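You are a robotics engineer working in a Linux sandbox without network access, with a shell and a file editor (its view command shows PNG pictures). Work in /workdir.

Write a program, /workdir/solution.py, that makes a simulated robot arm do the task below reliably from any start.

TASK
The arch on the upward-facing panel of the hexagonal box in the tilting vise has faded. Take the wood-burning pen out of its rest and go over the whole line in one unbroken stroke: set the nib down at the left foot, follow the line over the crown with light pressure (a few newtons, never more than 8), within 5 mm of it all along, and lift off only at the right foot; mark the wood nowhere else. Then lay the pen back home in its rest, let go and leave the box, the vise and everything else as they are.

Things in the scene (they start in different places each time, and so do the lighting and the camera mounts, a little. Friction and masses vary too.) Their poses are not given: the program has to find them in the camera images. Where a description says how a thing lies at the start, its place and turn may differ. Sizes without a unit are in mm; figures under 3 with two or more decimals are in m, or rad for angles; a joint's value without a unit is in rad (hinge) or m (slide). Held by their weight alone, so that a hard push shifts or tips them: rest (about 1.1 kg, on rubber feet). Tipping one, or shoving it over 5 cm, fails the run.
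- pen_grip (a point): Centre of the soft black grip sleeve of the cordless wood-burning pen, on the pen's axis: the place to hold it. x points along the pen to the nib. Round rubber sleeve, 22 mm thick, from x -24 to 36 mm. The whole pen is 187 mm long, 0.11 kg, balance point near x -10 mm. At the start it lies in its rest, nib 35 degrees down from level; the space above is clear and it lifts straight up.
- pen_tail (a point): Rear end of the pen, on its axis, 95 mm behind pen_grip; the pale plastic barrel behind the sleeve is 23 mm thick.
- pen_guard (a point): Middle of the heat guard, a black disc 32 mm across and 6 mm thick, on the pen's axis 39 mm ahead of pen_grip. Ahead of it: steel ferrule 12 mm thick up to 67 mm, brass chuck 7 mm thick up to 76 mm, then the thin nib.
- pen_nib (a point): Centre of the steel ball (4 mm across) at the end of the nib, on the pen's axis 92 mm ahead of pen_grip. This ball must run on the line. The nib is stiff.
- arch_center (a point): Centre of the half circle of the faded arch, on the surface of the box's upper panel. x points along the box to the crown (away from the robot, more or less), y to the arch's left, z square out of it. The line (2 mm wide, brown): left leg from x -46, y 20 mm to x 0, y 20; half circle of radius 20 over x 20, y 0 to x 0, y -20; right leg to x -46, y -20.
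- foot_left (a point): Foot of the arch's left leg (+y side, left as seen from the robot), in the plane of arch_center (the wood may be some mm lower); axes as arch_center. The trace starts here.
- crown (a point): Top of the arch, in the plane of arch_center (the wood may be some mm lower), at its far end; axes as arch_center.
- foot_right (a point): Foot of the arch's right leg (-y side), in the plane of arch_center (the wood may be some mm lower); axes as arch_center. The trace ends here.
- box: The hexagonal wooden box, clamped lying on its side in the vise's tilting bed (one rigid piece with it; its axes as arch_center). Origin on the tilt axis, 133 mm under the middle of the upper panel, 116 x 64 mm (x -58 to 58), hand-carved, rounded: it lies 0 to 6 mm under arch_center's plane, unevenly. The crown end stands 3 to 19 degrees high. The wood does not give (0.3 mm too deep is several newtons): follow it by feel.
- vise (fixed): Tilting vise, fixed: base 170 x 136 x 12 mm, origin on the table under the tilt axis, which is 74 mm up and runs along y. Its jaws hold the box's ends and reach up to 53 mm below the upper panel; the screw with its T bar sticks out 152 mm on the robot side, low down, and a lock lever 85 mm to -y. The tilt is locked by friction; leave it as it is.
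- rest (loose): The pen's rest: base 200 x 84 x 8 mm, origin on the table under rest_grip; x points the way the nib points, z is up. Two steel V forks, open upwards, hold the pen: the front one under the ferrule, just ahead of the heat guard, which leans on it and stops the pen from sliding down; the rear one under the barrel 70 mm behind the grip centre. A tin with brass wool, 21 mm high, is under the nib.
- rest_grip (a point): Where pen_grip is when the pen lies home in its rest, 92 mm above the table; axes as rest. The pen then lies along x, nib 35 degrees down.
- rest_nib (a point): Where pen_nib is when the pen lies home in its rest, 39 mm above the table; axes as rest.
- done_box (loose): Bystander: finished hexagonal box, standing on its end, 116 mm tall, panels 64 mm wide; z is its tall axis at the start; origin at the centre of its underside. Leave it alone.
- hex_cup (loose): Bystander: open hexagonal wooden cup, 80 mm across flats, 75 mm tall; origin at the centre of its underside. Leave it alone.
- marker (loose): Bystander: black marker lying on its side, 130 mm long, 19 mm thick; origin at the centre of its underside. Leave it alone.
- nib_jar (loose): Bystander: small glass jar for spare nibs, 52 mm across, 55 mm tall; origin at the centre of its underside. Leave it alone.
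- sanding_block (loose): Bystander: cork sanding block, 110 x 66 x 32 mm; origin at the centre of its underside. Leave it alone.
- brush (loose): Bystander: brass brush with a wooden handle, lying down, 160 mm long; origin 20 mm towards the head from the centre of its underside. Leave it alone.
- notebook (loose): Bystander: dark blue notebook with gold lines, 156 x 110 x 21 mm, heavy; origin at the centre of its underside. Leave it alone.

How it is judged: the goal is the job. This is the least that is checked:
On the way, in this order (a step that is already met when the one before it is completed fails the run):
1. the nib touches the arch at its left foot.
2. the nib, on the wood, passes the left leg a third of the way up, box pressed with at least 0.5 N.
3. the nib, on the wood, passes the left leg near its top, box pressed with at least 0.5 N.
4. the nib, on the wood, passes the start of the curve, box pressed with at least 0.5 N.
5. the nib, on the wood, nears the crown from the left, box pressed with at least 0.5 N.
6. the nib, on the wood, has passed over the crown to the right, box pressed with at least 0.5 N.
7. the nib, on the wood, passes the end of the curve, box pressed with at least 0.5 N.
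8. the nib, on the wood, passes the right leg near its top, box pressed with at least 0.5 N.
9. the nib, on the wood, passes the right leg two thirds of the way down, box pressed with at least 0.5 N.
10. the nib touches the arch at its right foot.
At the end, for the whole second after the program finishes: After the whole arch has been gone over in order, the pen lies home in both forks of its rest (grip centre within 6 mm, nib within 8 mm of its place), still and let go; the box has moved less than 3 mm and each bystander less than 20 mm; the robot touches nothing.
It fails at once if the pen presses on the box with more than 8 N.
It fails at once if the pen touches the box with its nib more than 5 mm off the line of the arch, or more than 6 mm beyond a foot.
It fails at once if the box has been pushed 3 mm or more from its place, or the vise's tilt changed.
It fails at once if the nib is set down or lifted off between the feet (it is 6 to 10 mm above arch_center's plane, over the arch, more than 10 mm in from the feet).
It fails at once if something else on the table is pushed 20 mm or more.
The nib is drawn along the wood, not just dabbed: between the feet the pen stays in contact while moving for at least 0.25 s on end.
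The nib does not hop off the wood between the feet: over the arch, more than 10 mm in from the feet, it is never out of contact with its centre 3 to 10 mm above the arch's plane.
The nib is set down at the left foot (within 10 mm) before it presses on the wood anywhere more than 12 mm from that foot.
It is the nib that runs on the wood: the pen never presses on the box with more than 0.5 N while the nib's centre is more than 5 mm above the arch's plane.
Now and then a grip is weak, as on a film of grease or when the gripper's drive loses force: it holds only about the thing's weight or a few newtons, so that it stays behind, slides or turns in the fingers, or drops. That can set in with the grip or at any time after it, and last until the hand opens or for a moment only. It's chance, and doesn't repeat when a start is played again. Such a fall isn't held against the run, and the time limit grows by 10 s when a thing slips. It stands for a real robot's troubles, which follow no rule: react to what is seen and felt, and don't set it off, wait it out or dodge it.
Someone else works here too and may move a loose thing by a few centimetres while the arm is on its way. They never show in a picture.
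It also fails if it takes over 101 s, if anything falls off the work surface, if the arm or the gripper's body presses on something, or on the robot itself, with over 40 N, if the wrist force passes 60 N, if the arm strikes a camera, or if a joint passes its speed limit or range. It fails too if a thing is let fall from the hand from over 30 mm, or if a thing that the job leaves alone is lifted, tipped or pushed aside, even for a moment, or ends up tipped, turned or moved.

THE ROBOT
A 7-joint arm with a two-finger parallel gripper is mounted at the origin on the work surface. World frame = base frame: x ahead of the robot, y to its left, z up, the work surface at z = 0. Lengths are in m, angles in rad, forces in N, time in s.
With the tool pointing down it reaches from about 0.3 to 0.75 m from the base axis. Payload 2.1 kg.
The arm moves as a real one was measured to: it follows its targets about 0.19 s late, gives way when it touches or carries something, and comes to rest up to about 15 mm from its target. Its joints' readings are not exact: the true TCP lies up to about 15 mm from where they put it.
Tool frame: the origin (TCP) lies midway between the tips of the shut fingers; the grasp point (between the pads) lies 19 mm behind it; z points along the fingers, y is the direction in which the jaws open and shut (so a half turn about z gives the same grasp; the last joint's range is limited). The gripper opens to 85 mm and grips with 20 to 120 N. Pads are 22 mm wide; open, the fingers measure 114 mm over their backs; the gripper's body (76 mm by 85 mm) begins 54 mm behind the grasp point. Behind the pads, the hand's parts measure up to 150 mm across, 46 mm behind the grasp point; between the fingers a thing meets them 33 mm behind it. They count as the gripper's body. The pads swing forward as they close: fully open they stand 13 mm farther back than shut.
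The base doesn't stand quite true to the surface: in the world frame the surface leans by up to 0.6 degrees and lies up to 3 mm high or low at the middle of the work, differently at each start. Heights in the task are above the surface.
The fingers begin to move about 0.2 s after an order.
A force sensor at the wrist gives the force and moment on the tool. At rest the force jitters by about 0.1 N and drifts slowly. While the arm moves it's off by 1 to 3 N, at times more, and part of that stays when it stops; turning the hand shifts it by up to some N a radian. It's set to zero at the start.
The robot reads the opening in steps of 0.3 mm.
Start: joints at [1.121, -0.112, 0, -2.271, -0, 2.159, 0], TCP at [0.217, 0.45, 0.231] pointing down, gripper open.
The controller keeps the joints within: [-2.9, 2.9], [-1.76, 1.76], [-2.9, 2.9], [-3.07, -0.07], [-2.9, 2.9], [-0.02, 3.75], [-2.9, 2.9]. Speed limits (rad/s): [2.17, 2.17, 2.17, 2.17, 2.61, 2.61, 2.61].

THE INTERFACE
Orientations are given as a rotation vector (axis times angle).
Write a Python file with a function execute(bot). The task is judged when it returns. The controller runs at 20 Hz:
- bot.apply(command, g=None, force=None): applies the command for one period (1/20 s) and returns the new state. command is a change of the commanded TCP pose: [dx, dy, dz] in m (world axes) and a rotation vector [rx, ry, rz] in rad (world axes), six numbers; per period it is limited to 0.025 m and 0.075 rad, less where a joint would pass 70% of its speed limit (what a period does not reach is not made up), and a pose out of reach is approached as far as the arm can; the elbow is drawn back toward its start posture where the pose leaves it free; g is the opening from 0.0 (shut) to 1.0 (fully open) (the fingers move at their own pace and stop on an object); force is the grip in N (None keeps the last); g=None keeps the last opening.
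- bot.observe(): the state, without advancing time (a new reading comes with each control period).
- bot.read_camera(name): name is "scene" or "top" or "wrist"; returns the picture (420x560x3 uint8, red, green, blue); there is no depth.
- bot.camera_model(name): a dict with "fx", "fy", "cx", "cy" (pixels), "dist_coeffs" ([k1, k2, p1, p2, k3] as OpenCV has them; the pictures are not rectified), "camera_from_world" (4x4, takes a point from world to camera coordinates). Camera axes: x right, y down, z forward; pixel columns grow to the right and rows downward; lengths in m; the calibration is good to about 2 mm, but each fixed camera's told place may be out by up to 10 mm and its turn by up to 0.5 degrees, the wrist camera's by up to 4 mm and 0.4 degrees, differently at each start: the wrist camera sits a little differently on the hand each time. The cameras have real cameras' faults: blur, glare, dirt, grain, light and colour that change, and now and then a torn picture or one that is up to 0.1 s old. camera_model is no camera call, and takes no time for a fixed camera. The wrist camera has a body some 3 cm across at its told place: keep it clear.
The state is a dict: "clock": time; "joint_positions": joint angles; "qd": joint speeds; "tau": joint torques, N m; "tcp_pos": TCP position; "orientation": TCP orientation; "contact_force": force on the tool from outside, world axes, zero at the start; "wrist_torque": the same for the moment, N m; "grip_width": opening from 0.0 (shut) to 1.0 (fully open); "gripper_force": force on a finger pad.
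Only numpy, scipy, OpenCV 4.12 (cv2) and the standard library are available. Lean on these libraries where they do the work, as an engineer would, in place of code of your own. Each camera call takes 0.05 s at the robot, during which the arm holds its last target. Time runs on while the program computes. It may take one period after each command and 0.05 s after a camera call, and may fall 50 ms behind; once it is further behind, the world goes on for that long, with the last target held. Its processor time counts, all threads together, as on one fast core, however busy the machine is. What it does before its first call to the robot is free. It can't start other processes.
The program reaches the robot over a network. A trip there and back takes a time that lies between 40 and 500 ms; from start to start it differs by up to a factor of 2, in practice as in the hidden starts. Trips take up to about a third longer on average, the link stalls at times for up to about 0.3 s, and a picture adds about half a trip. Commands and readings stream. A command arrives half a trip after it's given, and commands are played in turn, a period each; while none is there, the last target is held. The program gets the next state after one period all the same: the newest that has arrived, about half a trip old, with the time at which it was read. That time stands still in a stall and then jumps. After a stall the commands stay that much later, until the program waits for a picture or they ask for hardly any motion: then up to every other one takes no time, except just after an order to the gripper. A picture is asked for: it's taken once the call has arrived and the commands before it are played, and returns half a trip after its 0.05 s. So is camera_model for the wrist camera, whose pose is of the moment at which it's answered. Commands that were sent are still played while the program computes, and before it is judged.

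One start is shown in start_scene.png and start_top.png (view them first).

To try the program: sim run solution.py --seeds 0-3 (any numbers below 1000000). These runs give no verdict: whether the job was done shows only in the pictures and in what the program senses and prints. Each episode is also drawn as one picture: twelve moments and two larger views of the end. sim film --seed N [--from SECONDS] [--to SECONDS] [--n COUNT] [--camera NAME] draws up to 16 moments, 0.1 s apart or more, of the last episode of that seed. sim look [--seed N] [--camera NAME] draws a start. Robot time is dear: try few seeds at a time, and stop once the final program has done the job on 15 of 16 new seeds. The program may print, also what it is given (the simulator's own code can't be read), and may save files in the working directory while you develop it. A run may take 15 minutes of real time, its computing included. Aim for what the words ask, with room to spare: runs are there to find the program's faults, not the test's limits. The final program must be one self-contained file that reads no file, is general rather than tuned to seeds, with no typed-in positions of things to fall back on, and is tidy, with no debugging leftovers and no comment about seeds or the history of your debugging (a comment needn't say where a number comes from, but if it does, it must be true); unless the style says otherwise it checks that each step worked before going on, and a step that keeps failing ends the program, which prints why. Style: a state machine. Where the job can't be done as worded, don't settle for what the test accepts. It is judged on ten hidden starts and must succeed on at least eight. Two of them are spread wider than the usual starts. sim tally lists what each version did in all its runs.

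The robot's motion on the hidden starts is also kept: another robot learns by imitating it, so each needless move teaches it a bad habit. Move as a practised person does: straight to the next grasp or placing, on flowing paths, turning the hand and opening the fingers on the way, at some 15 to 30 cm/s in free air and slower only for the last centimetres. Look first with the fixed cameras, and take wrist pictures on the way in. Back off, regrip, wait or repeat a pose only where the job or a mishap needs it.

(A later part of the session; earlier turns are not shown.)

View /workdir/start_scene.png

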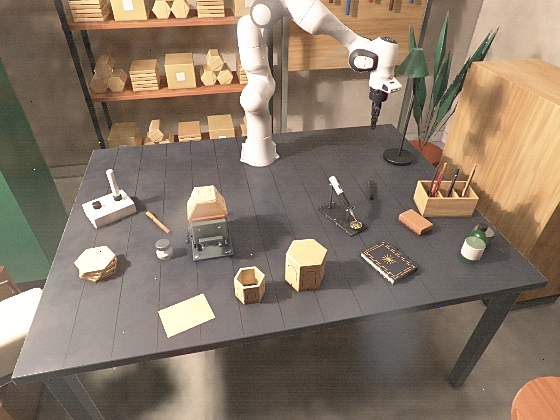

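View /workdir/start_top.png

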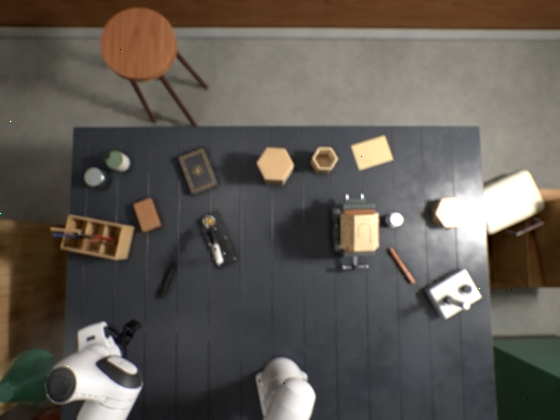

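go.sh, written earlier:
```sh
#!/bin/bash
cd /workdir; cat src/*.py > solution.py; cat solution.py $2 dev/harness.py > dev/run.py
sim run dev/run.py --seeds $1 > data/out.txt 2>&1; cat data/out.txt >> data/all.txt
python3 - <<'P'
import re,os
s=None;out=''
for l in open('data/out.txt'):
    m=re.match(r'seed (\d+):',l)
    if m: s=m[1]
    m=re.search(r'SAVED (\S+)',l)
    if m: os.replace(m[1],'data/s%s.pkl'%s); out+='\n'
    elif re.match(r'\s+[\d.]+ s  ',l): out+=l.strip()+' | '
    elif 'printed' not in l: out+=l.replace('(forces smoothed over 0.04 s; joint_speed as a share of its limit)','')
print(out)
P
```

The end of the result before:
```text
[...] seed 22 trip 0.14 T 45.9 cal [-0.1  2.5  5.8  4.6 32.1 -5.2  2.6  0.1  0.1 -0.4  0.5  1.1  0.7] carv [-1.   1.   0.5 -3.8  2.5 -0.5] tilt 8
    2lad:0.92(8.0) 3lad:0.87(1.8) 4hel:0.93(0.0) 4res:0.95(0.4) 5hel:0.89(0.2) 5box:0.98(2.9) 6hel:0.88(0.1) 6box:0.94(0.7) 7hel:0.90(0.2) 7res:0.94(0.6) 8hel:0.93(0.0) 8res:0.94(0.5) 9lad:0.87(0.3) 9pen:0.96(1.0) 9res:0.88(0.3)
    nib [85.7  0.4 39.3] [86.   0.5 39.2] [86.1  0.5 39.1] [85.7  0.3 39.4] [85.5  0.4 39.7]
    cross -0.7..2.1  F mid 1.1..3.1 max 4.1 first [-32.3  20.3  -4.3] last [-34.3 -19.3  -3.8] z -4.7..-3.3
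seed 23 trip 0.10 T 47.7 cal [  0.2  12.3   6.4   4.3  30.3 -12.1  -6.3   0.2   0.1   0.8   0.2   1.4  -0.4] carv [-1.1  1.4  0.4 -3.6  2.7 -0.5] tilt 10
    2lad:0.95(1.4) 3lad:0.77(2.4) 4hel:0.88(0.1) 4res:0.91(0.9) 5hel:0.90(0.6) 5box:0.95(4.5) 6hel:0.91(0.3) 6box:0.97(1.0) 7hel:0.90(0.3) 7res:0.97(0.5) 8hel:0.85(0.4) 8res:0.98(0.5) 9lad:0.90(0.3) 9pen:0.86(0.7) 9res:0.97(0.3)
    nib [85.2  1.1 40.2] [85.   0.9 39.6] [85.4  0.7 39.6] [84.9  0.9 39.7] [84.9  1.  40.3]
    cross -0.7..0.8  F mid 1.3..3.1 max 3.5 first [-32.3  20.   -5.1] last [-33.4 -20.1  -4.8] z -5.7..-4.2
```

```bash
cd /workdir && cat src/*.py > solution.py && wc -l solution.py && cat src/g_job.py
```

```bash
cd /workdir && cat src/a_head.py src/e_arm.py src/f_survey.py; cat dev/go.sh; cat dev/inj.json; sim tally
```

```text
1360 solution.py
# ---------------------------------------------------------------- drawing

PRESSURE = 2.3
WOOD_FRICTION = 0.3
ARCH = arch_corners(61, ARCH_LEG - 1.5) * MM  # a little short, so that the nib never overruns a foot
ARCH_LENGTHS = np.r_[0, np.cumsum(norm(np.diff(ARCH, axis=0), axis=1))]
ARCH_END = ARCH_LENGTHS[-1]
LEFT_FOOT = np.r_[ARCH[0], 0]


class Stroke:
    """Steers the nib along the arch, in the box's axes, with heights taken from the carved surface.

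    The wrist's joints stand still, so that their friction plays no part.
    """

    def __init__(self, arm, survey):
        self.arm, self.survey = arm, survey
        self.box = survey.pose_of("box")
        self.lag = arm.trip + 0.22
        self.along = 0.0    # where on the arch the nib is steered to
        self.drawn = 0.0    # how far the arch is drawn with proper pressure
        self.wood = None    # height at which the wood was last felt
        self.zero = arm.force(4)
        self.push = 0.0
        self.drag = np.zeros(3)
        self.hardest = self.farthest = 0.0
        self.take_aim()

    def take_aim(self):
        """Start from where the arm's plan puts the nib, as the pen now lies in the hand."""
        self.aim = self.nib(self.arm.plan)
        self.aims = deque(maxlen=round(self.lag / DT))

    def nib(self, joints=None):
        joints = self.arm.joints if joints is None else joints
        point = transform(inv(self.box) @ tool_pose(joints + self.survey.offsets), self.survey.nib_in_hand())
        return point - self.surface(point)

    def surface(self, point):
        return (wood_height(point, self.survey.carving) + NIB_RADIUS) * Z

    def pressure(self, samples):
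        return (self.arm.force(samples) - self.zero) @ self.box[:3, 2]

    def spot(self):
        return np.array([np.interp(self.along, ARCH_LENGTHS, column) for column in ARCH.T])

    def off_line(self):
        x, y, _ = self.nib()
        return abs(np.hypot(max(x - ARCH_X * MM, 0), y) - ARCH_RADIUS * MM)

    def near_line(self):
        return norm(self.nib() - np.r_[self.spot(), self.wood]) < 12 * MM

    def joints_for(self, aim):
        frames, nib = joint_frames(self.arm.plan + self.survey.offsets), self.survey.nib_in_hand()
        change = transform(self.box, aim + self.surface(aim)) - transform(frames[-1], nib)
        return joint_step(self.arm.plan, jacobian(frames, nib)[:3] * (np.arange(7) < 4), change)

    def step(self, height, pressing=False):
        """One period towards the present place on the arch. While pressing, the wood decides the height."""
        advance = np.clip(self.spot() - self.aim[:2], -0.6 * MM, 0.6 * MM)
        axes, way = self.box[:3, :3], unit(np.r_[advance, 0])
        self.drag += 0.4 * (WOOD_FRICTION * PRESSURE * pressing * way - self.drag)
        self.aim = np.r_[self.aim[:2] + advance, height]
        self.aims.append(self.aim)
        if len(self.aims) == self.aims.maxlen and self.arm.fresh:
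            error = (self.aims[0] - self.nib()) * (1, 1, not pressing)
            error -= 0.7 * (error @ way) * way  # falling behind at a ridge must not wind the arm up
            self.arm.trim[:3] += axes @ error * 0.5 * DT / self.lag
        self.arm.follow(self.joints_for(self.aim), axes @ (self.drag - self.push * Z), still_wrist=True)
        if norm(self.arm.force(4) - self.zero) > 7:
            raise Mishap("the pen presses too hard")

    def feel_for_wood(self):
        """Lower the nib until the wood pushes back; False if it does not."""
        first = self.wood is None
        lowest = -9.5 * MM if first else min(self.wood, self.nib()[2]) - 1.5 * MM
        speed = min(0.007 if first else 0.004, 0.0024 / self.lag)
        in_air = []
        while self.nib()[2] > lowest and self.aim[2] > lowest - 6 * MM:
            self.step(self.aim[2] - speed * DT * self.arm.fresh)
            height = self.nib()[2]
            if first and height > 0.5 * MM and self.pressure(2) < 2.5:
                in_air.append(self.arm.force(1))
                self.zero = np.median(in_air[-16:], axis=0)
            elif self.pressure(3) > 0.9:
                self.aim[2] = self.wood = height
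                self.arm.plan, self.push = self.joints_for(self.aim), 0.8 * PRESSURE
                return True
        return False

    def draw(self):
        """Draw on to the right foot with steady pressure; False if the pen gives way in the fingers first."""
        speed, firm = 0.0, self.arm.grips_firmly()
        while self.along < ARCH_END + 2 * MM:  # the aim stops at the foot while the nib catches up
            point_first = self.along < ARCH_END / 2  # going that way the nib digs into ridges
            speed = min(speed + 0.015 * DT, 0.006 if point_first else 0.008, 0.0036 / self.lag)
            self.along += speed * DT
            if self.arm.fresh:
                self.push += np.clip(PRESSURE - self.pressure(1), -3, 2) * 0.35 * DT / self.lag
            self.step(self.aim[2], pressing=True)
            height, pressing = self.nib()[2], self.pressure(3) > 1.0
            self.hardest = max(self.hardest, norm(self.arm.force(1) - self.zero))
            self.farthest = max(self.farthest, self.off_line())
            if pressing:
                self.wood += 0.1 * (height - self.wood)
                self.drawn = max(self.drawn, self.along - speed * self.lag)
            sunk = height < self.aim[2] - 3 * MM or (height < self.wood - 1.3 * MM and not pressing)
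            if sunk or (firm and not self.arm.grips_firmly()):
                self.along, self.push = self.drawn, 0.0
                self.step(self.wood - 1 * MM)
                return False
        self.drawn = ARCH_END
        return True

    def skim(self, goal):
        """Slide along the line to this place on it without pressing."""
        for self.along in np.linspace(self.along, goal, 2 + int(abs(goal - self.along) / (0.009 * DT))):
            if self.pressure(3) > PRESSURE:
                self.wood += 0.1 * MM
            self.step(self.aim[2] + np.clip(self.wood - self.aim[2], -0.3 * MM, 0.3 * MM))

    def lift_off(self):
        for speed in np.linspace(0.01, 0.05, 9):
            self.push *= 0.6
            self.aims.clear()
            self.step(self.aim[2] + speed * DT)


# ---------------------------------------------------------------- the job

OPEN = 56 * MM
PEN_WEIGHT = 1.1
MOST_LEAN = np.radians(55)  # of the hand over the rest
CLEAR_HEIGHT = 0.33  # of the hand, for the pen to pass well over the box


class Job:
    """The state machine. Each state checks its own result and returns the next state."""
    TRIES = 6

    def __init__(self, bot):
        self.survey = Survey(bot.camera_model("wrist"), bot.observe()["joint_positions"])
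        self.arm = Arm(bot, self.survey)
        self.out_of_view = self.arm.hand()
        self.first_views = None
        self.stroke = None
        self.regripping = False
        self.visits = Counter()

    def run(self):
        state = self.look_around
        while state:
            name = state.__name__.replace("_", " ")
            self.visits[state] += 1
            if self.visits[state] > self.TRIES:
                return self.give_up(f"the step '{name}' keeps failing")
            print(f"{self.arm.state['clock']:5.1f} s  {name}")
            try:
                state = state()
            except Mishap as mishap:
                state = self.because(mishap, self.back_off)

    # ---- helpers

    @property
    def drawn(self):
        return self.stroke is not None and self.stroke.drawn > ARCH_END - 1.5 * MM

    @staticmethod
    def because(reason, state):
        print(f"         {reason}")
        return state

    def give_up(self, reason):
        print(f"Stopped: {reason}. The arch is {'drawn' if self.drawn else 'not drawn'}.")

    def look(self, *checks):
        """Pause for a wrist picture, and for a second one only if the first does not pass the checks."""
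        self.arm.settle()
        for _ in range(2):
            picture = self.arm.wrist_picture()
            self.arm.note_error()
            if all(check(picture) for check in checks):
                return True
        return False

    def sees(self, thing, shape):
        def check(picture):
            self.survey.hide_fingers(picture, self.arm.opening)
            return self.survey.find(thing, shape, picture)
        return check

    def refines(self, thing, shape):
        """Like sees, for a thing that is already well known and may be mostly hidden."""
        def check(picture):
            self.survey.track(thing, shape, picture)
            return True
        return check

    def sees_stray_pen(self, picture):
        self.survey.hide_fingers(picture, self.arm.opening)
        return self.survey.find_stray_pen(picture)

    def sees_held_pen(self, picture):
        return not self.arm.is_empty() and self.survey.find_held_pen(picture)

    def remeasure_pen(self):
        """Measure the pen in the hand while the nib is on the wood; False if it is not seen."""
        seen = self.sees_held_pen(self.arm.wrist_picture())
        self.stroke.take_aim()
        if self.arm.is_empty() or not self.stroke.near_line():
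            raise Mishap("the nib has left the line")
        return seen

    def can_draw(self):
        """Whether the pen is held firmly, steeply enough and well within the pads."""
        pen = self.survey.pen_in_hand()
        depth = -(pen[2, 3] - pen[0, 3] * pen[2, 0] / pen[0, 0])
        return self.arm.grips_firmly() and abs(np.arcsin(pen[2, 0]) - PEN_SLOPE) < 0.17 and depth > 8 * MM

    def grasp_pose(self):
        return self.survey.pose_of("rest") @ PEN_IN_REST @ HAND_ON_PEN

    def release_pose(self):
        """The hand pose that lays the pen, as it is held, in both forks with the guard just behind the front one."""
        pen = self.survey.pose_of("rest") @ pose(-1 * MM * Z) @ PEN_IN_REST @ pose(-2 * MM * X)
        return pen @ inv(self.survey.pen_in_hand())

    def stray_grasp_pose(self, reachable=True):
        """The hand leans by half of what the pen's slope lacks, leaving the other half for laying it down."""
        pen = self.survey.pose_of("pen")
        grip, yaw = transform(pen, HOLD_POINT), heading(pen)
        if reachable:
            yaw = bearing(pen) + np.clip(wrapped(yaw - bearing(pen)), -2.7, 2.7)
        hand = pose(grip, yaw * Z) @ pose(rotvec=-(np.arcsin(pen[2, 0]) + PEN_SLOPE) / 2 * Y)
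        return hand @ pose(-np.clip(grip[2] - 3 * MM, 9 * MM, GRIP_DEPTH) * Z, np.pi * X)

    def hand_for_nib(self, offset, point=(0, 0, 0)):
        """The upright hand, in line with the box, with the nib at a level offset (mm) from a point of the box."""
        box = self.survey.pose_of("box")
        nib = pose(transform(box, point), heading(box) * Z) @ pose(np.array(offset) * MM, np.pi * X)
        return nib @ pose(-self.survey.nib_in_hand())

    def travel(self, goal, **manner):
        """Go to a hand pose in one arc that clears everything on the table."""
        ends = self.arm.hand()[:3, 3], goal[:3, 3]
        via = []
        if norm((ends[1] - ends[0])[:2]) > 0.05:
            for end in ends:
                if end[2] < CLEAR_HEIGHT - 0.04:
                    via += [np.r_[end[:2], CLEAR_HEIGHT]] * (2 if end[2] < 0.2 else 1)
        return self.arm.move(goal, via, **manner)

    def close_hand(self):
        self.arm.hold(0.15)
        self.arm.hold(1.2 + self.arm.trip, until=self.arm.grips_firmly, opening=0, grip=GRIP)

    def open_hand(self):
        self.arm.load = 0.0
        self.arm.hold(2, until=lambda: self.arm.opening > 0.7 * OPEN, opening=OPEN)

    # ---- the usual course

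    def look_around(self):
        views = self.first_views = self.arm.table_views()
        rest, rest_score = find_on_table(views, laden_rest_evidence, np.radians(np.arange(-90, 91, 6)))
        vise, vise_score = find_on_table(views, vise_evidence, np.radians(np.arange(-42, 43, 6)))
        if min(rest_score, vise_score) < 0.45:
            return self.because("the fixed cameras do not show both the pen and the box", self.look_around)
        self.survey.place("rest", rest)
        self.survey.place("box", vise @ box_on_vise(USUAL_TILT))
        return self.reach_over_pen

    def reach_over_pen(self):
        goal = shifted(self.grasp_pose(), 0.17 * Z)
        start, end = self.arm.hand()[:2, 3], goal[:2, 3]
        self.arm.move(goal, [np.r_[0.75 * start + 0.25 * end, CLEAR_HEIGHT], np.r_[end, CLEAR_HEIGHT]], opening=OPEN)
        if self.look(self.sees("rest", laden_rest_shape)):
            return self.lower_on_pen
        self.travel(self.out_of_view)
        return self.because("the wrist camera does not show the pen in its rest", self.look_around)

    def lower_on_pen(self):
        arm = self.arm
        arm.move(shifted(self.grasp_pose(), 0.055 * Z))
        if not self.look(self.sees("rest", laden_rest_shape)):
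            return self.because("the pen is not where it was", self.check_pen_home)
        goal = self.grasp_pose()
        if norm(difference(goal, arm.hand())[:2]) > 15 * MM:
            return self.because("the rest has been moved", self.lower_on_pen)
        arm.move(goal, [goal[:3, 3] + 0.045 * Z] * 2, speed=0.13, slow_end=(0.01, 0.05), turn=(0, 0.7))
        return self.grip_pen

    def grip_pen(self):
        self.close_hand()
        self.survey.expect_pen(inv(HAND_ON_PEN))
        if not self.look(self.sees_held_pen, self.refines("rest", rest_shape)):
            self.open_hand()
            return self.because("the pen is not between the fingers", self.check_pen_home)
        firm = self.arm.grips_firmly()
        self.regripping = not firm and not self.regripping
        if self.regripping:
            self.open_hand()
            return self.because("the grip is weak", self.grip_pen)
        self.arm.load = PEN_WEIGHT
        return self.carry_to_box if firm else self.because("the grip is still weak", self.lift_with_care)

    def carry_to_box(self):
        """Bring the pen to where the camera sees the whole box beside it."""
        retries = 0 if "box" in self.survey.seen else self.visits[self.aim_at_foot]
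        goal = self.hand_for_nib((55 + 20 * retries, -68 - 15 * retries, 70 + 30 * retries))
        arrived = self.travel(goal, slow_start=(0.012, 0.07), turn=(0.15, 1), stop=lambda: not self.arm.grips_firmly())
        return self.aim_at_foot if arrived else self.because("the grip has given way", self.check_grip)

    def aim_at_foot(self):
        if not self.look(self.sees_held_pen, self.sees("box", box_shape)):
            return self.because("the wrist camera does not show both the pen and the box", self.check_grip)
        nib = self.survey.nib_in_hand()
        if self.can_draw():
            self.arm.move(self.hand_for_nib((18, -28, 35), LEFT_FOOT), speed=0.2)
            if not self.look(self.sees_held_pen, self.refines("box", box_shape)):
                return self.because("the wrist camera does not show the pen", self.check_grip)
        if not self.can_draw() or norm(self.survey.nib_in_hand() - nib) > 3 * MM:
            return self.because("the pen has slipped and needs a new grip", self.carry_to_rest)
        return self.touch_down

    def touch_down(self):
        goal = self.hand_for_nib((0, 0, 7), LEFT_FOOT)
        self.arm.move(goal, [goal[:3, 3] + 0.018 * Z] * 2, speed=0.12, slow_end=(0.005, 0.025))
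        self.stroke = Stroke(self.arm, self.survey)
        if self.arm.grips_firmly() and self.stroke.feel_for_wood():
            return self.draw_arch
        return self.because("the nib does not bear on the wood", self.lift_off)

    def draw_arch(self):
        stroke = self.stroke
        if stroke.draw() or self.drawn:
            return self.because(f"drawn with up to {stroke.hardest:.1f} N, up to {stroke.farthest / MM:.1f} mm "
                                "off the line", self.lift_off)
        return self.because("the pen has given way in the fingers", self.regain_pressure)

    def lift_off(self):
        self.stroke.lift_off()
        return self.carry_to_rest

    def carry_to_rest(self):
        """Bring the pen to where the camera sees the rest beside it, and farther out if it does not."""
        for retries in range(3):
            goal = self.survey.pose_of("rest") @ pose((0, -0.025 - 0.035 * retries, 0.105 + 0.07 * retries))
            self.travel(goal @ PEN_IN_REST @ HAND_ON_PEN, turn=(0.15, 0.85), stop=self.arm.is_empty)
            if self.arm.is_empty():
                return self.check_grip
            # If glare hides the pen from two places, it is taken to lie as it was last seen.
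            if self.look(lambda picture: self.sees_held_pen(picture) or retries, self.sees("rest", rest_shape)):
                return self.lay_pen_down
        return self.give_up("the wrist camera does not show the rest")

    def lay_pen_down(self):
        """Lower the pen into the forks and let go once it is seen to lie there."""
        arm = self.arm
        for tolerance in (4.5 * MM, 8 * MM):
            goal = self.release_pose()
            if -goal[2, 2] < np.cos(MOST_LEAN):
                return self.give_up("the pen has turned too far in the fingers to be laid in its rest")
            height = max(difference(arm.hand(), goal)[2], 0)
            arm.move(goal, [goal[:3, 3] + part * height * Z for part in (0.85, 0.65, 0.45)],
                     speed=0.15, slow_end=(0.015, 0.025), turn=(0, 0.6), stop=arm.is_empty)
            self.look(self.sees_held_pen, self.sees("rest", rest_shape))
            miss = difference(self.release_pose(), arm.hand()) * np.repeat([1, 0.06], 3)
            if arm.is_empty() or norm(miss) < tolerance:
                self.open_hand()
                return self.check_pen_home
            if norm(miss[:2]) > 8 * MM:
                break
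        return self.because("the pen has missed the forks", self.carry_to_rest)

    def check_pen_home(self):
        self.travel(shifted(self.grasp_pose(), 0.11 * Z), turn=(0.3, 1), opening=OPEN)
        if not self.look(self.sees("rest", laden_rest_shape), self.survey.pen_is_home):
            return self.because("the pen does not lie home in its rest", self.search_for_pen)
        if not self.drawn:
            return self.lower_on_pen
        print("Done: the arch is drawn and the pen lies home.")
        return None

    # ---- after a mishap

    def lift_with_care(self):
        """Lift slowly and no farther than the forks can catch the pen, to see what the grip holds."""
        self.arm.move(shifted(self.arm.hand(), 0.03 * Z), speed=0.04, stop=self.arm.is_empty)
        self.arm.settle()
        return self.check_grip

    def regain_pressure(self):
        """With the nib still on the line, measure how the pen now lies and try whether it bears again."""
        for _ in range(3 if self.visits[self.regain_pressure] <= 3 else 0):
            if self.remeasure_pen() and self.stroke.feel_for_wood() and self.remeasure_pen():
                self.stroke.wood = self.stroke.nib()[2]
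                return self.draw_arch
        return self.because("the grip is too weak to draw with", self.skim_to_foot)

    def skim_to_foot(self):
        """The nib may leave the wood only at a foot. The arch is then drawn anew with a fresh grip."""
        stroke = self.stroke
        stroke.push = 0.0
        foot = 0.0 if stroke.along < 0.4 * ARCH_END else ARCH_END
        for place in np.linspace(stroke.along, foot, 2 + int(abs(foot - stroke.along) / (18 * MM)))[1:]:
            self.remeasure_pen()
            stroke.skim(place)
        return self.lift_off

    def check_grip(self):
        if not self.arm.is_empty() and self.look(self.sees_held_pen) and self.can_draw() and not self.drawn:
            return self.carry_to_box
        if self.arm.is_empty():
            self.arm.load = 0.0
            return self.because("the pen is not in the fingers", self.search_for_pen)
        away = difference(self.arm.hand(), self.grasp_pose())
        return self.lay_pen_down if norm(away[:2]) < 0.02 and away[2] < 0.15 else self.carry_to_rest

    def search_for_pen(self):
        """Look for the pen on its rest if the hand is over that, and otherwise for something new on the table."""
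        survey = self.survey
        if norm(difference(self.arm.hand(), self.grasp_pose())[:2]) < 0.05:
            self.arm.move(shifted(self.grasp_pose(), 0.13 * Z), opening=OPEN)
            if self.look(self.sees("rest", laden_rest_shape), survey.pen_is_home):
                return self.check_pen_home if self.drawn else self.lower_on_pen
            survey.place("pen", survey.pose_of("rest") @ PEN_IN_REST)
            if self.look(self.sees_stray_pen):
                return self.pick_up_stray_pen
        views = self.arm.table_views()
        spot, score = find_on_table(list(zip(views, self.first_views)), fallen_pen_evidence,
                                    np.radians(np.arange(-180, 180, 10)))
        if score > 0.25:
            survey.place("pen", spot @ PEN_ON_TABLE)
            self.travel(pose(transform(spot, -0.04 * X), bearing(spot) * Z) @ pose((-0.02, 0, 0.26), np.pi * X),
                        opening=OPEN)
            if self.look(self.sees_stray_pen):
                return self.pick_up_stray_pen
        if self.visits[self.search_for_pen] % 2 == 0:
            return self.because("the pen is not to be seen on the table", self.check_pen_home)
        self.travel(self.out_of_view, opening=OPEN)
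        return self.because("the arm may hide the pen", self.search_for_pen)

    def pick_up_stray_pen(self):
        arm, survey = self.arm, self.survey
        self.travel(self.stray_grasp_pose() @ pose(-0.09 * Z), turn=(0, 0.8), opening=0.8 * OPEN)
        if not self.look(self.sees_stray_pen):
            return self.because("the wrist camera has lost the pen", self.back_off)
        goal = self.stray_grasp_pose()
        arm.move(goal, [transform(goal, -0.06 * Z)] * 2, speed=0.13, slow_end=(0.015, 0.03), turn=(0, 0.7))
        self.close_hand()
        survey.expect_pen(inv(self.stray_grasp_pose(reachable=False)) @ survey.pose_of("pen"))
        if arm.opening > 28 * MM:
            self.open_hand()
            arm.move(goal @ pose(-0.1 * Z))
            return self.give_up("the pen lies against something that must be left alone")
        if arm.is_empty():
            self.open_hand()
            return self.because("the fingers did not get hold of the pen", self.back_off)
        arm.load, survey.button_up = PEN_WEIGHT, False
        return self.carry_to_rest

    def back_off(self):
        self.arm.give_way()
        self.arm.move(shifted(self.arm.hand(), 0.07 * Z), speed=0.15, guarded=False)
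        return self.check_grip


def execute(bot):
    Job(bot).run()
```

```text
"""Go over the faded arch on the box with the wood-burning pen, then lay the pen back in its rest.

Things are found roughly with the fixed cameras and then exactly by fitting their outlines to wrist
pictures. The stroke is drawn with a model of the arm's springs and joint friction, corrected by the
joint readings and the wrist force. The job itself is the state machine in class Job.
Units are m, rad, N and s; a pose is a 4x4 matrix.
"""
from collections import Counter, deque, namedtuple
from functools import partial
from itertools import accumulate, product

import cv2
import numpy as np
from numpy.linalg import inv, norm
from scipy.interpolate import BPoly
from scipy.linalg import block_diag
from scipy.optimize import approx_fprime
from scipy.spatial.transform import Rotation

cv2.setNumThreads(1)

MM = 1e-3
DT = 0.05
X, Y, Z = np.eye(3)


class Mishap(Exception):
    """Something has happened that the hand must back away from."""


# ---------------------------------------------------------------- poses

def pose(position=(0, 0, 0), rotvec=(0, 0, 0)):
    T = np.eye(4)
    T[:3, :3] = cv2.Rodrigues(np.array(rotvec, float))[0]
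    T[:3, 3] = position
    return T


def transform(T, points):
    return np.asarray(points) @ T[:3, :3].T + T[:3, 3]


def shifted(T, offset):
    return pose(offset) @ T


def difference(goal, start):
    """Translation and rotation vector, in world axes, that take one pose to the other."""
    turn = Rotation.from_matrix(goal[:3, :3] @ start[:3, :3].T).as_rotvec()
    return np.r_[goal[:3, 3] - start[:3, 3], turn]


def displaced(T, change):
    """The pose after a translation and a turn about its own origin, both in world axes."""
    moved = pose(rotvec=change[3:]) @ T
    moved[:3, 3] = T[:3, 3] + change[:3]
    return moved


def nudged(T, change):
    """The pose after a translation and a turn in its own axes."""
    return T @ pose(change[:3], change[3:6])


def nudge_between(start, goal):
    return difference(inv(start) @ goal, np.eye(4))


def heading(T):
    return np.arctan2(T[1, 0], T[0, 0])


def bearing(T):
    """Direction from the robot's base to a pose."""
    return np.arctan2(T[1, 3], T[0, 3])


def wrapped(angle):
    return (angle + np.pi) % (2 * np.pi) - np.pi


def unit(v):
    return v / np.maximum(np.linalg.norm(v, axis=-1, keepdims=True), 1e-12)


# ---------------------------------------------------------------- the arm

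LINKS = [pose(a * X, twist * np.pi / 2 * X) @ pose(d * Z) for a, d, twist in (
    (0, 0.333, 0), (0, 0, -1), (0, 0.316, 1), (0.0825, 0, 1), (-0.0825, 0.384, -1), (0, 0, 1), (0.088, 0.2804, 1))]
FLANGE = -0.1734 * Z
# The controller pulls the arm to its target with springs on the joints and on the flange.
JOINT_SPRINGS = np.diag([40, 30, 50, 25, 35, 25, 10.0])
FLANGE_SPRINGS = np.diag([400, 400, 400, 15, 15, 15.0])
JOINT_FRICTION = np.array([0.72, 1.0, 0.55, 0.8, 0.7, 0.8, 0.35])
ELBOW_PULL = 0.037
FULL_OPENING = 85 * MM
GRIP = 110


def joint_frames(joints):
    """Poses of the seven joints' axes; the last is the tool's."""
    return np.array(list(accumulate((link @ pose(rotvec=q * Z) for link, q in zip(LINKS, joints)), np.matmul)))


def tool_pose(joints):
    return joint_frames(joints)[-1]


def jacobian(frames, point=(0, 0, 0)):
    """How a point given in tool axes moves, and the tool turns, with each joint."""
    axes = frames[:, :3, 2]
    return np.vstack([np.cross(axes, transform(frames[-1], point) - frames[:, :3, 3]).T, axes.T])


def joint_step(joints, J, change):
    """The joints after a small change, with the elbow drawn back as the controller draws it."""
    solve = np.linalg.pinv(J)
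    return joints + solve @ change - ELBOW_PULL * joints[2] * (np.eye(7) - solve @ J)[:, 2]


def timed(lengths, limits, acceleration=0.6):
    """Distance along a path at each period, from rest to rest within the speed limits along it."""
    squares = np.r_[0, limits[1:-1] ** 2, 0]
    speeds = np.sqrt((squares + 2 * acceleration * abs(lengths - lengths[:, None])).min(1))
    times = np.r_[0, np.cumsum(2 * np.diff(lengths) / (speeds[1:] + speeds[:-1]))]
    return np.interp(np.arange(DT, times[-1] + DT, DT), times, lengths)


class Arm:
    """Moves the arm along planned joint readings, leading the target by what friction and load hold back."""

    def __init__(self, bot, survey):
        self.bot, self.survey = bot, survey
        self.state = bot.observe()
        self.plan = self.joints
        self.target = tool_pose(self.plan)
        self.sliding = np.zeros(7)  # which way each joint is driven against its friction
        self.trim = np.zeros(6)     # correction of the target for what the model misses
        self.trim_due = np.zeros(6)
        self.moved = False
        self.fresh = True           # whether the last reading was a new one
        self.load = 0.0
        self.trip = 0.15
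        self.forces = deque([np.zeros(3)], maxlen=8)

    @property
    def joints(self):
        return np.array(self.state["joint_positions"], float)

    @property
    def opening(self):
        return self.state["grip_width"] * FULL_OPENING

    def is_empty(self):
        return not 12 * MM < self.opening < 35 * MM

    def grips_firmly(self):
        return not self.is_empty() and self.state["gripper_force"] > 0.7 * GRIP

    def hand(self):
        return tool_pose(self.joints + self.survey.offsets)

    def speed(self):
        return norm(jacobian(joint_frames(self.joints))[:3] @ self.state["qd"])

    def force(self, samples):
        return np.mean(list(self.forces)[-samples:], axis=0)

    def apply(self, change, opening=None, grip=None):
        clock = self.state["clock"]
        self.state = self.bot.apply(change, None if opening is None else opening / FULL_OPENING, grip)
        self.fresh = self.state["clock"] > clock
        self.forces.append(np.array(self.state["contact_force"], float))

    def hold(self, seconds=DT, until=None, opening=None, grip=None):
        for _ in range(max(round(seconds / DT), 1)):
            self.apply(np.zeros(6), opening, grip)
            opening = grip = None
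            if until and until():
                return

    def follow(self, plan, push=(0, 0, 0), still_wrist=False, opening=None):
        """One period towards these joint readings, pushing with a force at the nib."""
        change = plan - self.plan
        # Joints 1 and 3 both swing the arm sideways and a hand pose cannot drive them apart: they count as one.
        swing = 0.7 * self.sliding[0] + 0.2 * np.clip((change[0] + change[2]) / 2e-4, -1, 1)
        self.sliding = np.clip(self.sliding + np.clip(change / 3e-4, -0.4, 0.4), -1, 1)
        self.sliding[[0, 2]] = swing
        if still_wrist:
            self.sliding[4:] *= 0.85
        self.trim += 0.2 * self.trim_due
        self.trim_due *= 0.8
        self.plan, self.moved = plan, True
        frames = joint_frames(plan)
        J, at_flange = jacobian(frames), jacobian(frames, FLANGE)
        torque = (JOINT_FRICTION * self.sliding + self.load * J[2]
                  + jacobian(frames, self.survey.nib_in_hand())[:3].T @ push)
        lead = J @ np.linalg.solve(JOINT_SPRINGS + at_flange.T @ FLANGE_SPRINGS @ at_flange, torque)
        change = difference(displaced(frames[-1], lead + self.trim), self.target)
        change /= max(1, norm(change[:3]) / 0.023, norm(change[3:]) / 0.07)
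        self.target = displaced(self.target, change)
        self.apply(change, opening)

    def give_way(self):
        """Stop pushing towards the plan and carry on from where the arm is."""
        self.plan = self.joints
        for _ in range(3):
            self.follow(self.plan)

    def move(self, goal, via=(), speed=0.28, slow_start=(0, 1), slow_end=(0, 1), turn=(0, 1),
             opening=None, stop=None, guarded=True):
        """Go to a hand pose on a curve drawn towards the via points. Returns False if stop() cut it short.

        slow_start and slow_end are (length, speed); turn is the part of the curve on which the hand turns.
        """
        offsets = self.survey.offsets
        start = tool_pose(self.plan + offsets)
        u = np.linspace(0, 1, 200)
        turned = np.clip((u - turn[0]) / (turn[1] - turn[0]), 0, 1)
        # The turn about the vertical goes the way round that keeps the last joint within its range.
        yaw = wrapped(heading(goal) - bearing(goal)) - wrapped(heading(start) - bearing(start))
        yaw += bearing(goal) - bearing(start)
        lean = difference(pose(rotvec=-yaw * Z) @ goal, start)[3:]
        path = np.c_[BPoly(np.array([start[:3, 3], *via, goal[:3, 3]])[:, None], [0, 1])(u) - start[:3, 3],
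                     np.outer(turned ** 2 * (3 - 2 * turned), np.r_[lean, yaw])]
        lengths = np.r_[0, np.cumsum(norm(np.diff(path, axis=0) * np.repeat([1, 0.22], (3, 4)), axis=1) + 1e-7)]
        limits = np.full(len(u), speed)
        limits[lengths < slow_start[0]] = slow_start[1]
        limits[lengths > lengths[-1] - slow_end[0]] = slow_end[1]
        limits = np.minimum(limits, 0.025 + 5 * (lengths[-1] - lengths))
        before = self.force(4)
        for length in timed(lengths, limits):
            change = np.array([np.interp(length, lengths, column) for column in path.T])
            wanted = displaced(displaced(start, change[:6]), np.r_[0, 0, 0, change[6] * Z])
            frames = joint_frames(self.plan + offsets)
            self.follow(joint_step(self.plan, jacobian(frames), difference(wanted, frames[-1])), opening=opening)
            opening = None
            if guarded and min(norm(self.force(2)), norm(self.force(2) - before)) > 12:
                raise Mishap("the hand ran into something")
            if stop and stop():
                return False
        return True

    def settle(self, speed=0.012):
        """Wait for the arm to catch up with its target."""
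        if self.moved:
            self.hold(0.1)
            self.hold(1.5, until=lambda: self.speed() < speed)

    def note_error(self):
        """At a stop: have the next move make up for how far the arm stands from its plan."""
        if self.moved:
            self.trim_due = 0.7 * difference(tool_pose(self.plan), tool_pose(self.joints))
        self.moved = False

    def read_camera(self, name):
        """A picture and the time it took, with the readings brought up to date."""
        began = self.bot.observe()["clock"]
        rgb = self.bot.read_camera(name)
        self.state = self.bot.observe()
        self.forces.extend([np.array(self.state["contact_force"], float)] * self.forces.maxlen)
        return rgb, self.state["clock"] - began

    def wrist_picture(self):
        rgb, _ = self.read_camera("wrist")
        return Picture(rgb, self.survey.lens, self.joints)

    def table_views(self):
        """Views from both fixed cameras; the time they take tells how long a trip to the robot is."""
        names = "top", "scene"
        pictures, times = zip(*map(self.read_camera, names))
        self.trip = np.clip((min(times) - DT) / 1.5, 0.08, 0.6)
        return [TableView(Picture(rgb, self.bot.camera_model(name))) for rgb, name in zip(pictures, names)]


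# ---------------------------------------------------------------- what the wrist camera has learnt

COARSE_TO_FINE = (14, 9, 6, 4, 2, 2)
FINE = (4, 2, 2)
GOOD_SHARE = 0.55
USUAL_OFFSETS = np.array([0, 4, 3, 0, 30, -8, 0]) * 1e-3  # true joint angles less their readings
# The hand takes the pen from its rest pointing straight down.
GRIP_DEPTH = 20 * MM
HAND_ON_PEN = pose(HOLD_POINT, -PEN_SLOPE * Y) @ pose(-GRIP_DEPTH * Z, np.pi * X)
# What a finger hides: ranges of x, y (outwards from the pad's face) and z in tool axes, in mm.
FINGER_BLOCKS = (((-10, 10), (0, 7), (-40, -2)), ((-7, 10), (0, 13), (-60, -3)), ((-10, 20), (0, 40), (-75, -46)))
# The shifts (mm) and turns (degrees) that are searched, and the share of a fit that ends the search.
SEARCHES = {"rest": (lattice((64, 4), (64, 4), (0, 1)), lattice((0, 1), (0, 1), (24, 4)), 0.8),
            "box": (lattice((45, 5), (40, 5), (0, 1)), lattice((0, 1), (6, 6), (15, 5)), 0.92)}


def barrel_contrast(picture, T):
    """How much paler the barrel of a pen at this pose looks than its sleeve."""
    axis = np.array([np.linspace(-88, -30, 12), np.linspace(-8, 28, 12)])[..., None] * X * MM
    barrel, sleeve = picture.sample(picture.project(transform(T, axis))).min(2)
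    return np.percentile(barrel, 40) - np.percentile(sleeve, 70)


class Survey:
    """A Kalman filter over the joints' reading errors, the wrist camera's mount and the things seen.

    The pen in the hand is kept in the camera's axes, so that a wrong mount shifts pen and box alike.
    """
    OFFSETS, MOUNT, CARVING = slice(0, 7), slice(7, 13), slice(25, 31)
    THINGS = {"rest": slice(13, 19), "box": slice(19, 25), "pen": slice(31, 37)}

    def __init__(self, lens, joints):
        self.lens = lens
        self.told_mount = inv(np.array(lens["camera_from_world"]) @ tool_pose(joints))
        self.values = np.r_[USUAL_OFFSETS, np.zeros(18), CARVING_MEAN, np.zeros(6)]
        self.covariance = block_diag(np.diag(np.array([6, 8, 8, 10, 20, 20, 15]) ** 2 * 1e-6),
                                     spread([2.5] * 3, [0.3] * 3), np.eye(12), np.diag(CARVING_SPREAD ** 2), np.eye(6))
        self.places, self.seen = {}, set()
        self.button_up = True  # until the pen has fallen and may have rolled
        self.expect_pen(inv(HAND_ON_PEN))

    @property
    def offsets(self):
        return self.values[self.OFFSETS]

    @property
    def carving(self):
        return self.values[self.CARVING]

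    def mount(self):
        return nudged(self.told_mount, self.values[self.MOUNT])

    def pose_of(self, thing):
        return nudged(self.places[thing], self.values[self.THINGS[thing]])

    def pen_in_hand(self):
        return self.mount() @ self.pen

    def nib_in_hand(self):
        return transform(self.pen_in_hand(), NIB)

    def expect_pen(self, in_hand):
        self.pen = inv(self.mount()) @ in_hand

    def place(self, thing, T):
        """Start afresh with a thing about where T puts it; only the pen may be propped up off the table."""
        level, rise = pose((*T[:2, 3], 0), heading(T) * Z), np.arcsin(T[2, 0])
        if thing == "rest":
            place, doubt = level, spread([30, 30, 5], [0.5, 0.5, 8])
        elif thing == "box":
            place, doubt = level @ pose(box_on_vise(rise)[2, 3] * Z, -rise * Y), spread([30, 30, 5], [0.5, 6, 8])
        elif T[2, 3] < 25 * MM and abs(rise) < 0.1:
            place, doubt = level @ PEN_ON_TABLE, spread([30, 30, 4], [0.5, 1.5, 8])
        else:
            place, doubt = level @ pose(T[2, 3] * Z, -rise * Y), spread([30, 30, 8], [0.5, 6, 8])
        own = np.kron(np.eye(2), place[:3, :3].T @ level[:3, :3])
        part = self.THINGS[thing]
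        self.values[part] = self.covariance[part] = self.covariance[:, part] = 0
        self.covariance[part, part] = own @ doubt @ own.T
        self.places[thing] = place
        self.seen.discard(thing)

    def hide_fingers(self, picture, opening):
        for side in (-1, 1):
            for block in FINGER_BLOCKS:
                corners = (np.array(list(product(*block))) * MM + opening / 2 * Y) * (1, side, 1)
                picture.hide(transform(inv(self.mount()), corners))

    def expected(self, thing, picture):
        """A thing's pose in the camera, with the derivative and covariance of that pose and the carving."""
        def in_camera(v):
            camera = tool_pose(picture.joints + v[self.OFFSETS]) @ nudged(self.told_mount, v[self.MOUNT])
            return inv(camera) @ nudged(self.places[thing], v[self.THINGS[thing]])

        T = in_camera(self.values)
        H = approx_fprime(self.values, lambda v: np.r_[nudge_between(T, in_camera(v)), v[self.CARVING]], 1e-6)
        return T, H, H @ self.covariance @ H.T + block_diag(spread([0.4] * 3, [0.15] * 3), np.zeros((6, 6)))

    def track(self, thing, shape, picture, found_at=None):
        """Learn from a picture that shows the thing where it is expected, or was found; False if it does not."""
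        T, H, S = self.expected(thing, picture)
        reaches = COARSE_TO_FINE[1:] if found_at is None else FINE
        fit = fit_outline(picture, shape, T, S, reaches, found_at, self.carving)
        surprise = fit.change @ inv(S) @ fit.change
        if fit.share < GOOD_SHARE or (found_at is None and (fit.share < 0.72 or surprise > 40)):
            return False
        gain = self.covariance @ H.T @ inv(S)
        self.values = self.values + gain @ fit.change
        self.covariance = self.covariance - gain @ (S - fit.covariance) @ gain.T
        self.seen.add(thing)
        return True

    def find(self, thing, shape, picture):
        """Learn from a picture of a thing that may be some centimetres from where it is expected."""
        if thing in self.seen and self.track(thing, shape, picture):
            return True
        T = self.expected(thing, picture)[0]
        shifts, turns, enough = SEARCHES[thing]
        guesses = search_outline(picture, shape, T, shifts * MM, np.radians(turns))
        if thing in self.seen:
            guesses.append(T)
        loose = block_diag(spread([10] * 3, [2, 4, 4]), self.covariance[self.CARVING, self.CARVING])
        best = best_fit((fit_outline(picture, shape, guess, loose, COARSE_TO_FINE, carving=self.carving)
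                         for guess in guesses), enough)
        if best.share < GOOD_SHARE:
            return False
        self.place(thing, self.pose_of(thing) @ inv(T) @ best.pose)
        return self.track(thing, shape, picture, best.pose)

    def find_stray_pen(self, picture):
        """Learn from a picture of the pen lying on the table or askew on its rest."""
        T = self.expected("pen", picture)[0]
        if self.pose_of("pen")[2, 3] > 25 * MM:
            shifts, turns = lattice((36, 3), (27, 3), (15, 15)), lattice((0, 1), (12, 12), (15, 5))
            doubt = spread([10, 10, 8], [1, 5, 4])
        else:
            reach, turn = (40, 20) if "pen" in self.seen else (110, 180)
            shifts, turns = lattice((reach, 5), (reach, 5), (0, 1)), lattice((0, 1), (0, 1), (turn, 10))
            doubt = spread([10, 10, 4], [1, 1.5, 5])
        fits = [fit_outline(picture, stray_pen_shape, guess, doubt, COARSE_TO_FINE[1:])
                for guess in search_outline(picture, stray_pen_shape, T, shifts * MM, np.radians(turns), count=6)]
        fits = [fit for fit in fits if fit.share > GOOD_SHARE and barrel_contrast(picture, fit.pose) > 25]
        if not fits:
            return False
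        best = best_fit(fits, enough=1)
        self.place("pen", self.pose_of("pen") @ inv(T) @ best.pose)
        return self.track("pen", stray_pen_shape, picture, best.pose)

    def pen_is_home(self, picture):
        """Whether the pen and the rest, each fitted on its own, lie as they do when the pen is home."""
        T = self.expected("rest", picture)[0]
        pen = fit_outline(picture, pen_shape, T @ PEN_IN_REST, spread([5, 3, 2], [20, 1.5, 2]), COARSE_TO_FINE)
        picture.hide(transform(pen.pose, np.vstack([BARREL, GUARD]) * MM))
        rest = fit_outline(picture, rest_shape, T, spread([5, 5, 1], [0.2, 0.2, 2]), COARSE_TO_FINE)
        ends = [np.zeros(3), NIB]
        gaps = norm(transform(pen.pose, ends) - transform(rest.pose @ PEN_IN_REST, ends), axis=1)
        return min(pen.share, rest.share) > 0.5 and gaps[0] < 4.5 * MM and gaps[1] < 7 * MM

    def find_held_pen(self, picture):
        """Measure how the pen lies between the fingers, and mask it out of the picture."""
        shape = partial(held_pen_shape, button=self.button_up)
        jaws = self.mount()[1, :3]

        def fitted(T, reaches):
            fit = fit_outline(picture, shape, T, spread([4, 1.5, 4], [8, 4, 0.5]), reaches)
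            return fit if abs(fit.pose[:3, 0] @ jaws) < 0.02 else fit._replace(pose=T, share=0.0)

        def attempts():
            yield fit
            unrolled = self.pen @ pose(rotvec=np.arctan2(-self.pen[:3, 2] @ jaws, -self.pen[:3, 1] @ jaws) * X)
            for shifts, turns in ((lattice((6, 3), (4, 1), (7, 1)), lattice((0, 1), (4, 2), (0, 1))),
                                  (lattice((28, 4), (1.5, 1.5), (12, 1)), lattice((0, 1), (45, 3), (0, 1)))):
                for T in search_outline(picture, shape, unrolled, shifts * MM, np.radians(turns)):
                    yield fitted(T, COARSE_TO_FINE[1:])

        fit = fitted(self.pen, COARSE_TO_FINE[2:])
        if fit.share < 0.7 or norm(transform(fit.pose, NIB) - transform(self.pen, NIB)) > 1.2 * MM:
            fit = fitted(best_fit(attempts(), enough=0.85).pose, FINE)
        found = fit.share > 0.62
        if found:
            self.pen = fit.pose
        self.hide_fingers(picture, 20 * MM)
        picture.hide(transform(self.pen, np.vstack([BARREL, GUARD]) * MM))
        return found


#!/bin/bash
cd /workdir; cat src/*.py > solution.py; cat solution.py $2 dev/harness.py > dev/run.py
sim run dev/run.py --seeds $1 > data/out.txt 2>&1; cat data/out.txt >> data/all.txt
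python3 - <<'P'
import re,os
s=None;out=''
for l in open('data/out.txt'):
    m=re.match(r'seed (\d+):',l)
    if m: s=m[1]
    m=re.search(r'SAVED (\S+)',l)
    if m: os.replace(m[1],'data/s%s.pkl'%s); out+='\n'
    elif re.match(r'\s+[\d.]+ s  ',l): out+=re.sub(' s +',' ',l.strip())+' | '
    elif 'printed' not in l: out+=l.replace('(forces smoothed over 0.04 s; joint_speed as a share of its limit)','')
print(out)
P
[["draw_arch", 15, 21.72, 0.8]]versions 1-2: 3 runs
version 3, dev/probe0.py: 12 runs, on seeds 2-13; peak wrist force 0 N, highest fall 0 mm, largest shift of a thing to be left alone 0 mm
version 4, dev/run.py: 1 runs, on seeds 1; peak wrist force 5 N, highest fall 1 mm, largest shift of a thing to be left alone 0 mm
version 5, dev/run.py: 3 runs, on seeds 1-3; peak wrist force 5 N, highest fall 0 mm, largest shift of a thing to be left alone 0 mm
version 6, dev/run.py: 2 runs, on seeds 4-5; peak wrist force 6 N, highest fall 0 mm, largest shift of a thing to be left alone 0 mm
version 7, dev/run.py: 4 runs, on seeds 6-9; peak wrist force 6 N, highest fall 0 mm, largest shift of a thing to be left alone 0 mm
version 8, dev/run.py: 2 runs, on seeds 6-7; peak wrist force 6 N, highest fall 0 mm, largest shift of a thing to be left alone 0 mm
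version 9, dev/run.py: 2 runs, on seeds 8-9; peak wrist force 18 N, highest fall 243 mm, largest shift of a thing to be left alone 0 mm
version 10, dev/run.py: 1 runs, on seeds 9; peak wrist force 5 N, highest fall 0 mm, largest shift of a thing to be left alone 0 mm
version 11, dev/run.py: 3 runs, on seeds 10-12; peak wrist force 18 N, highest fall 107 mm, largest shift of a thing to be left alone 98 mm
version 12, dev/run.py: 2 runs, on seeds 10-11; peak wrist force 17 N, highest fall 74 mm, largest shift of a thing to be left alone 0 mm
version 13, dev/run.py: 1 runs, on seeds 11; peak wrist force 6 N, highest fall 0 mm, largest shift of a thing to be left alone 0 mm
version 14, dev/run.py: 4 runs, on seeds 20-23; peak wrist force 5 N, highest fall 0 mm, largest shift of a thing to be left alone 0 mm
The program as it stands hasn't run.
```

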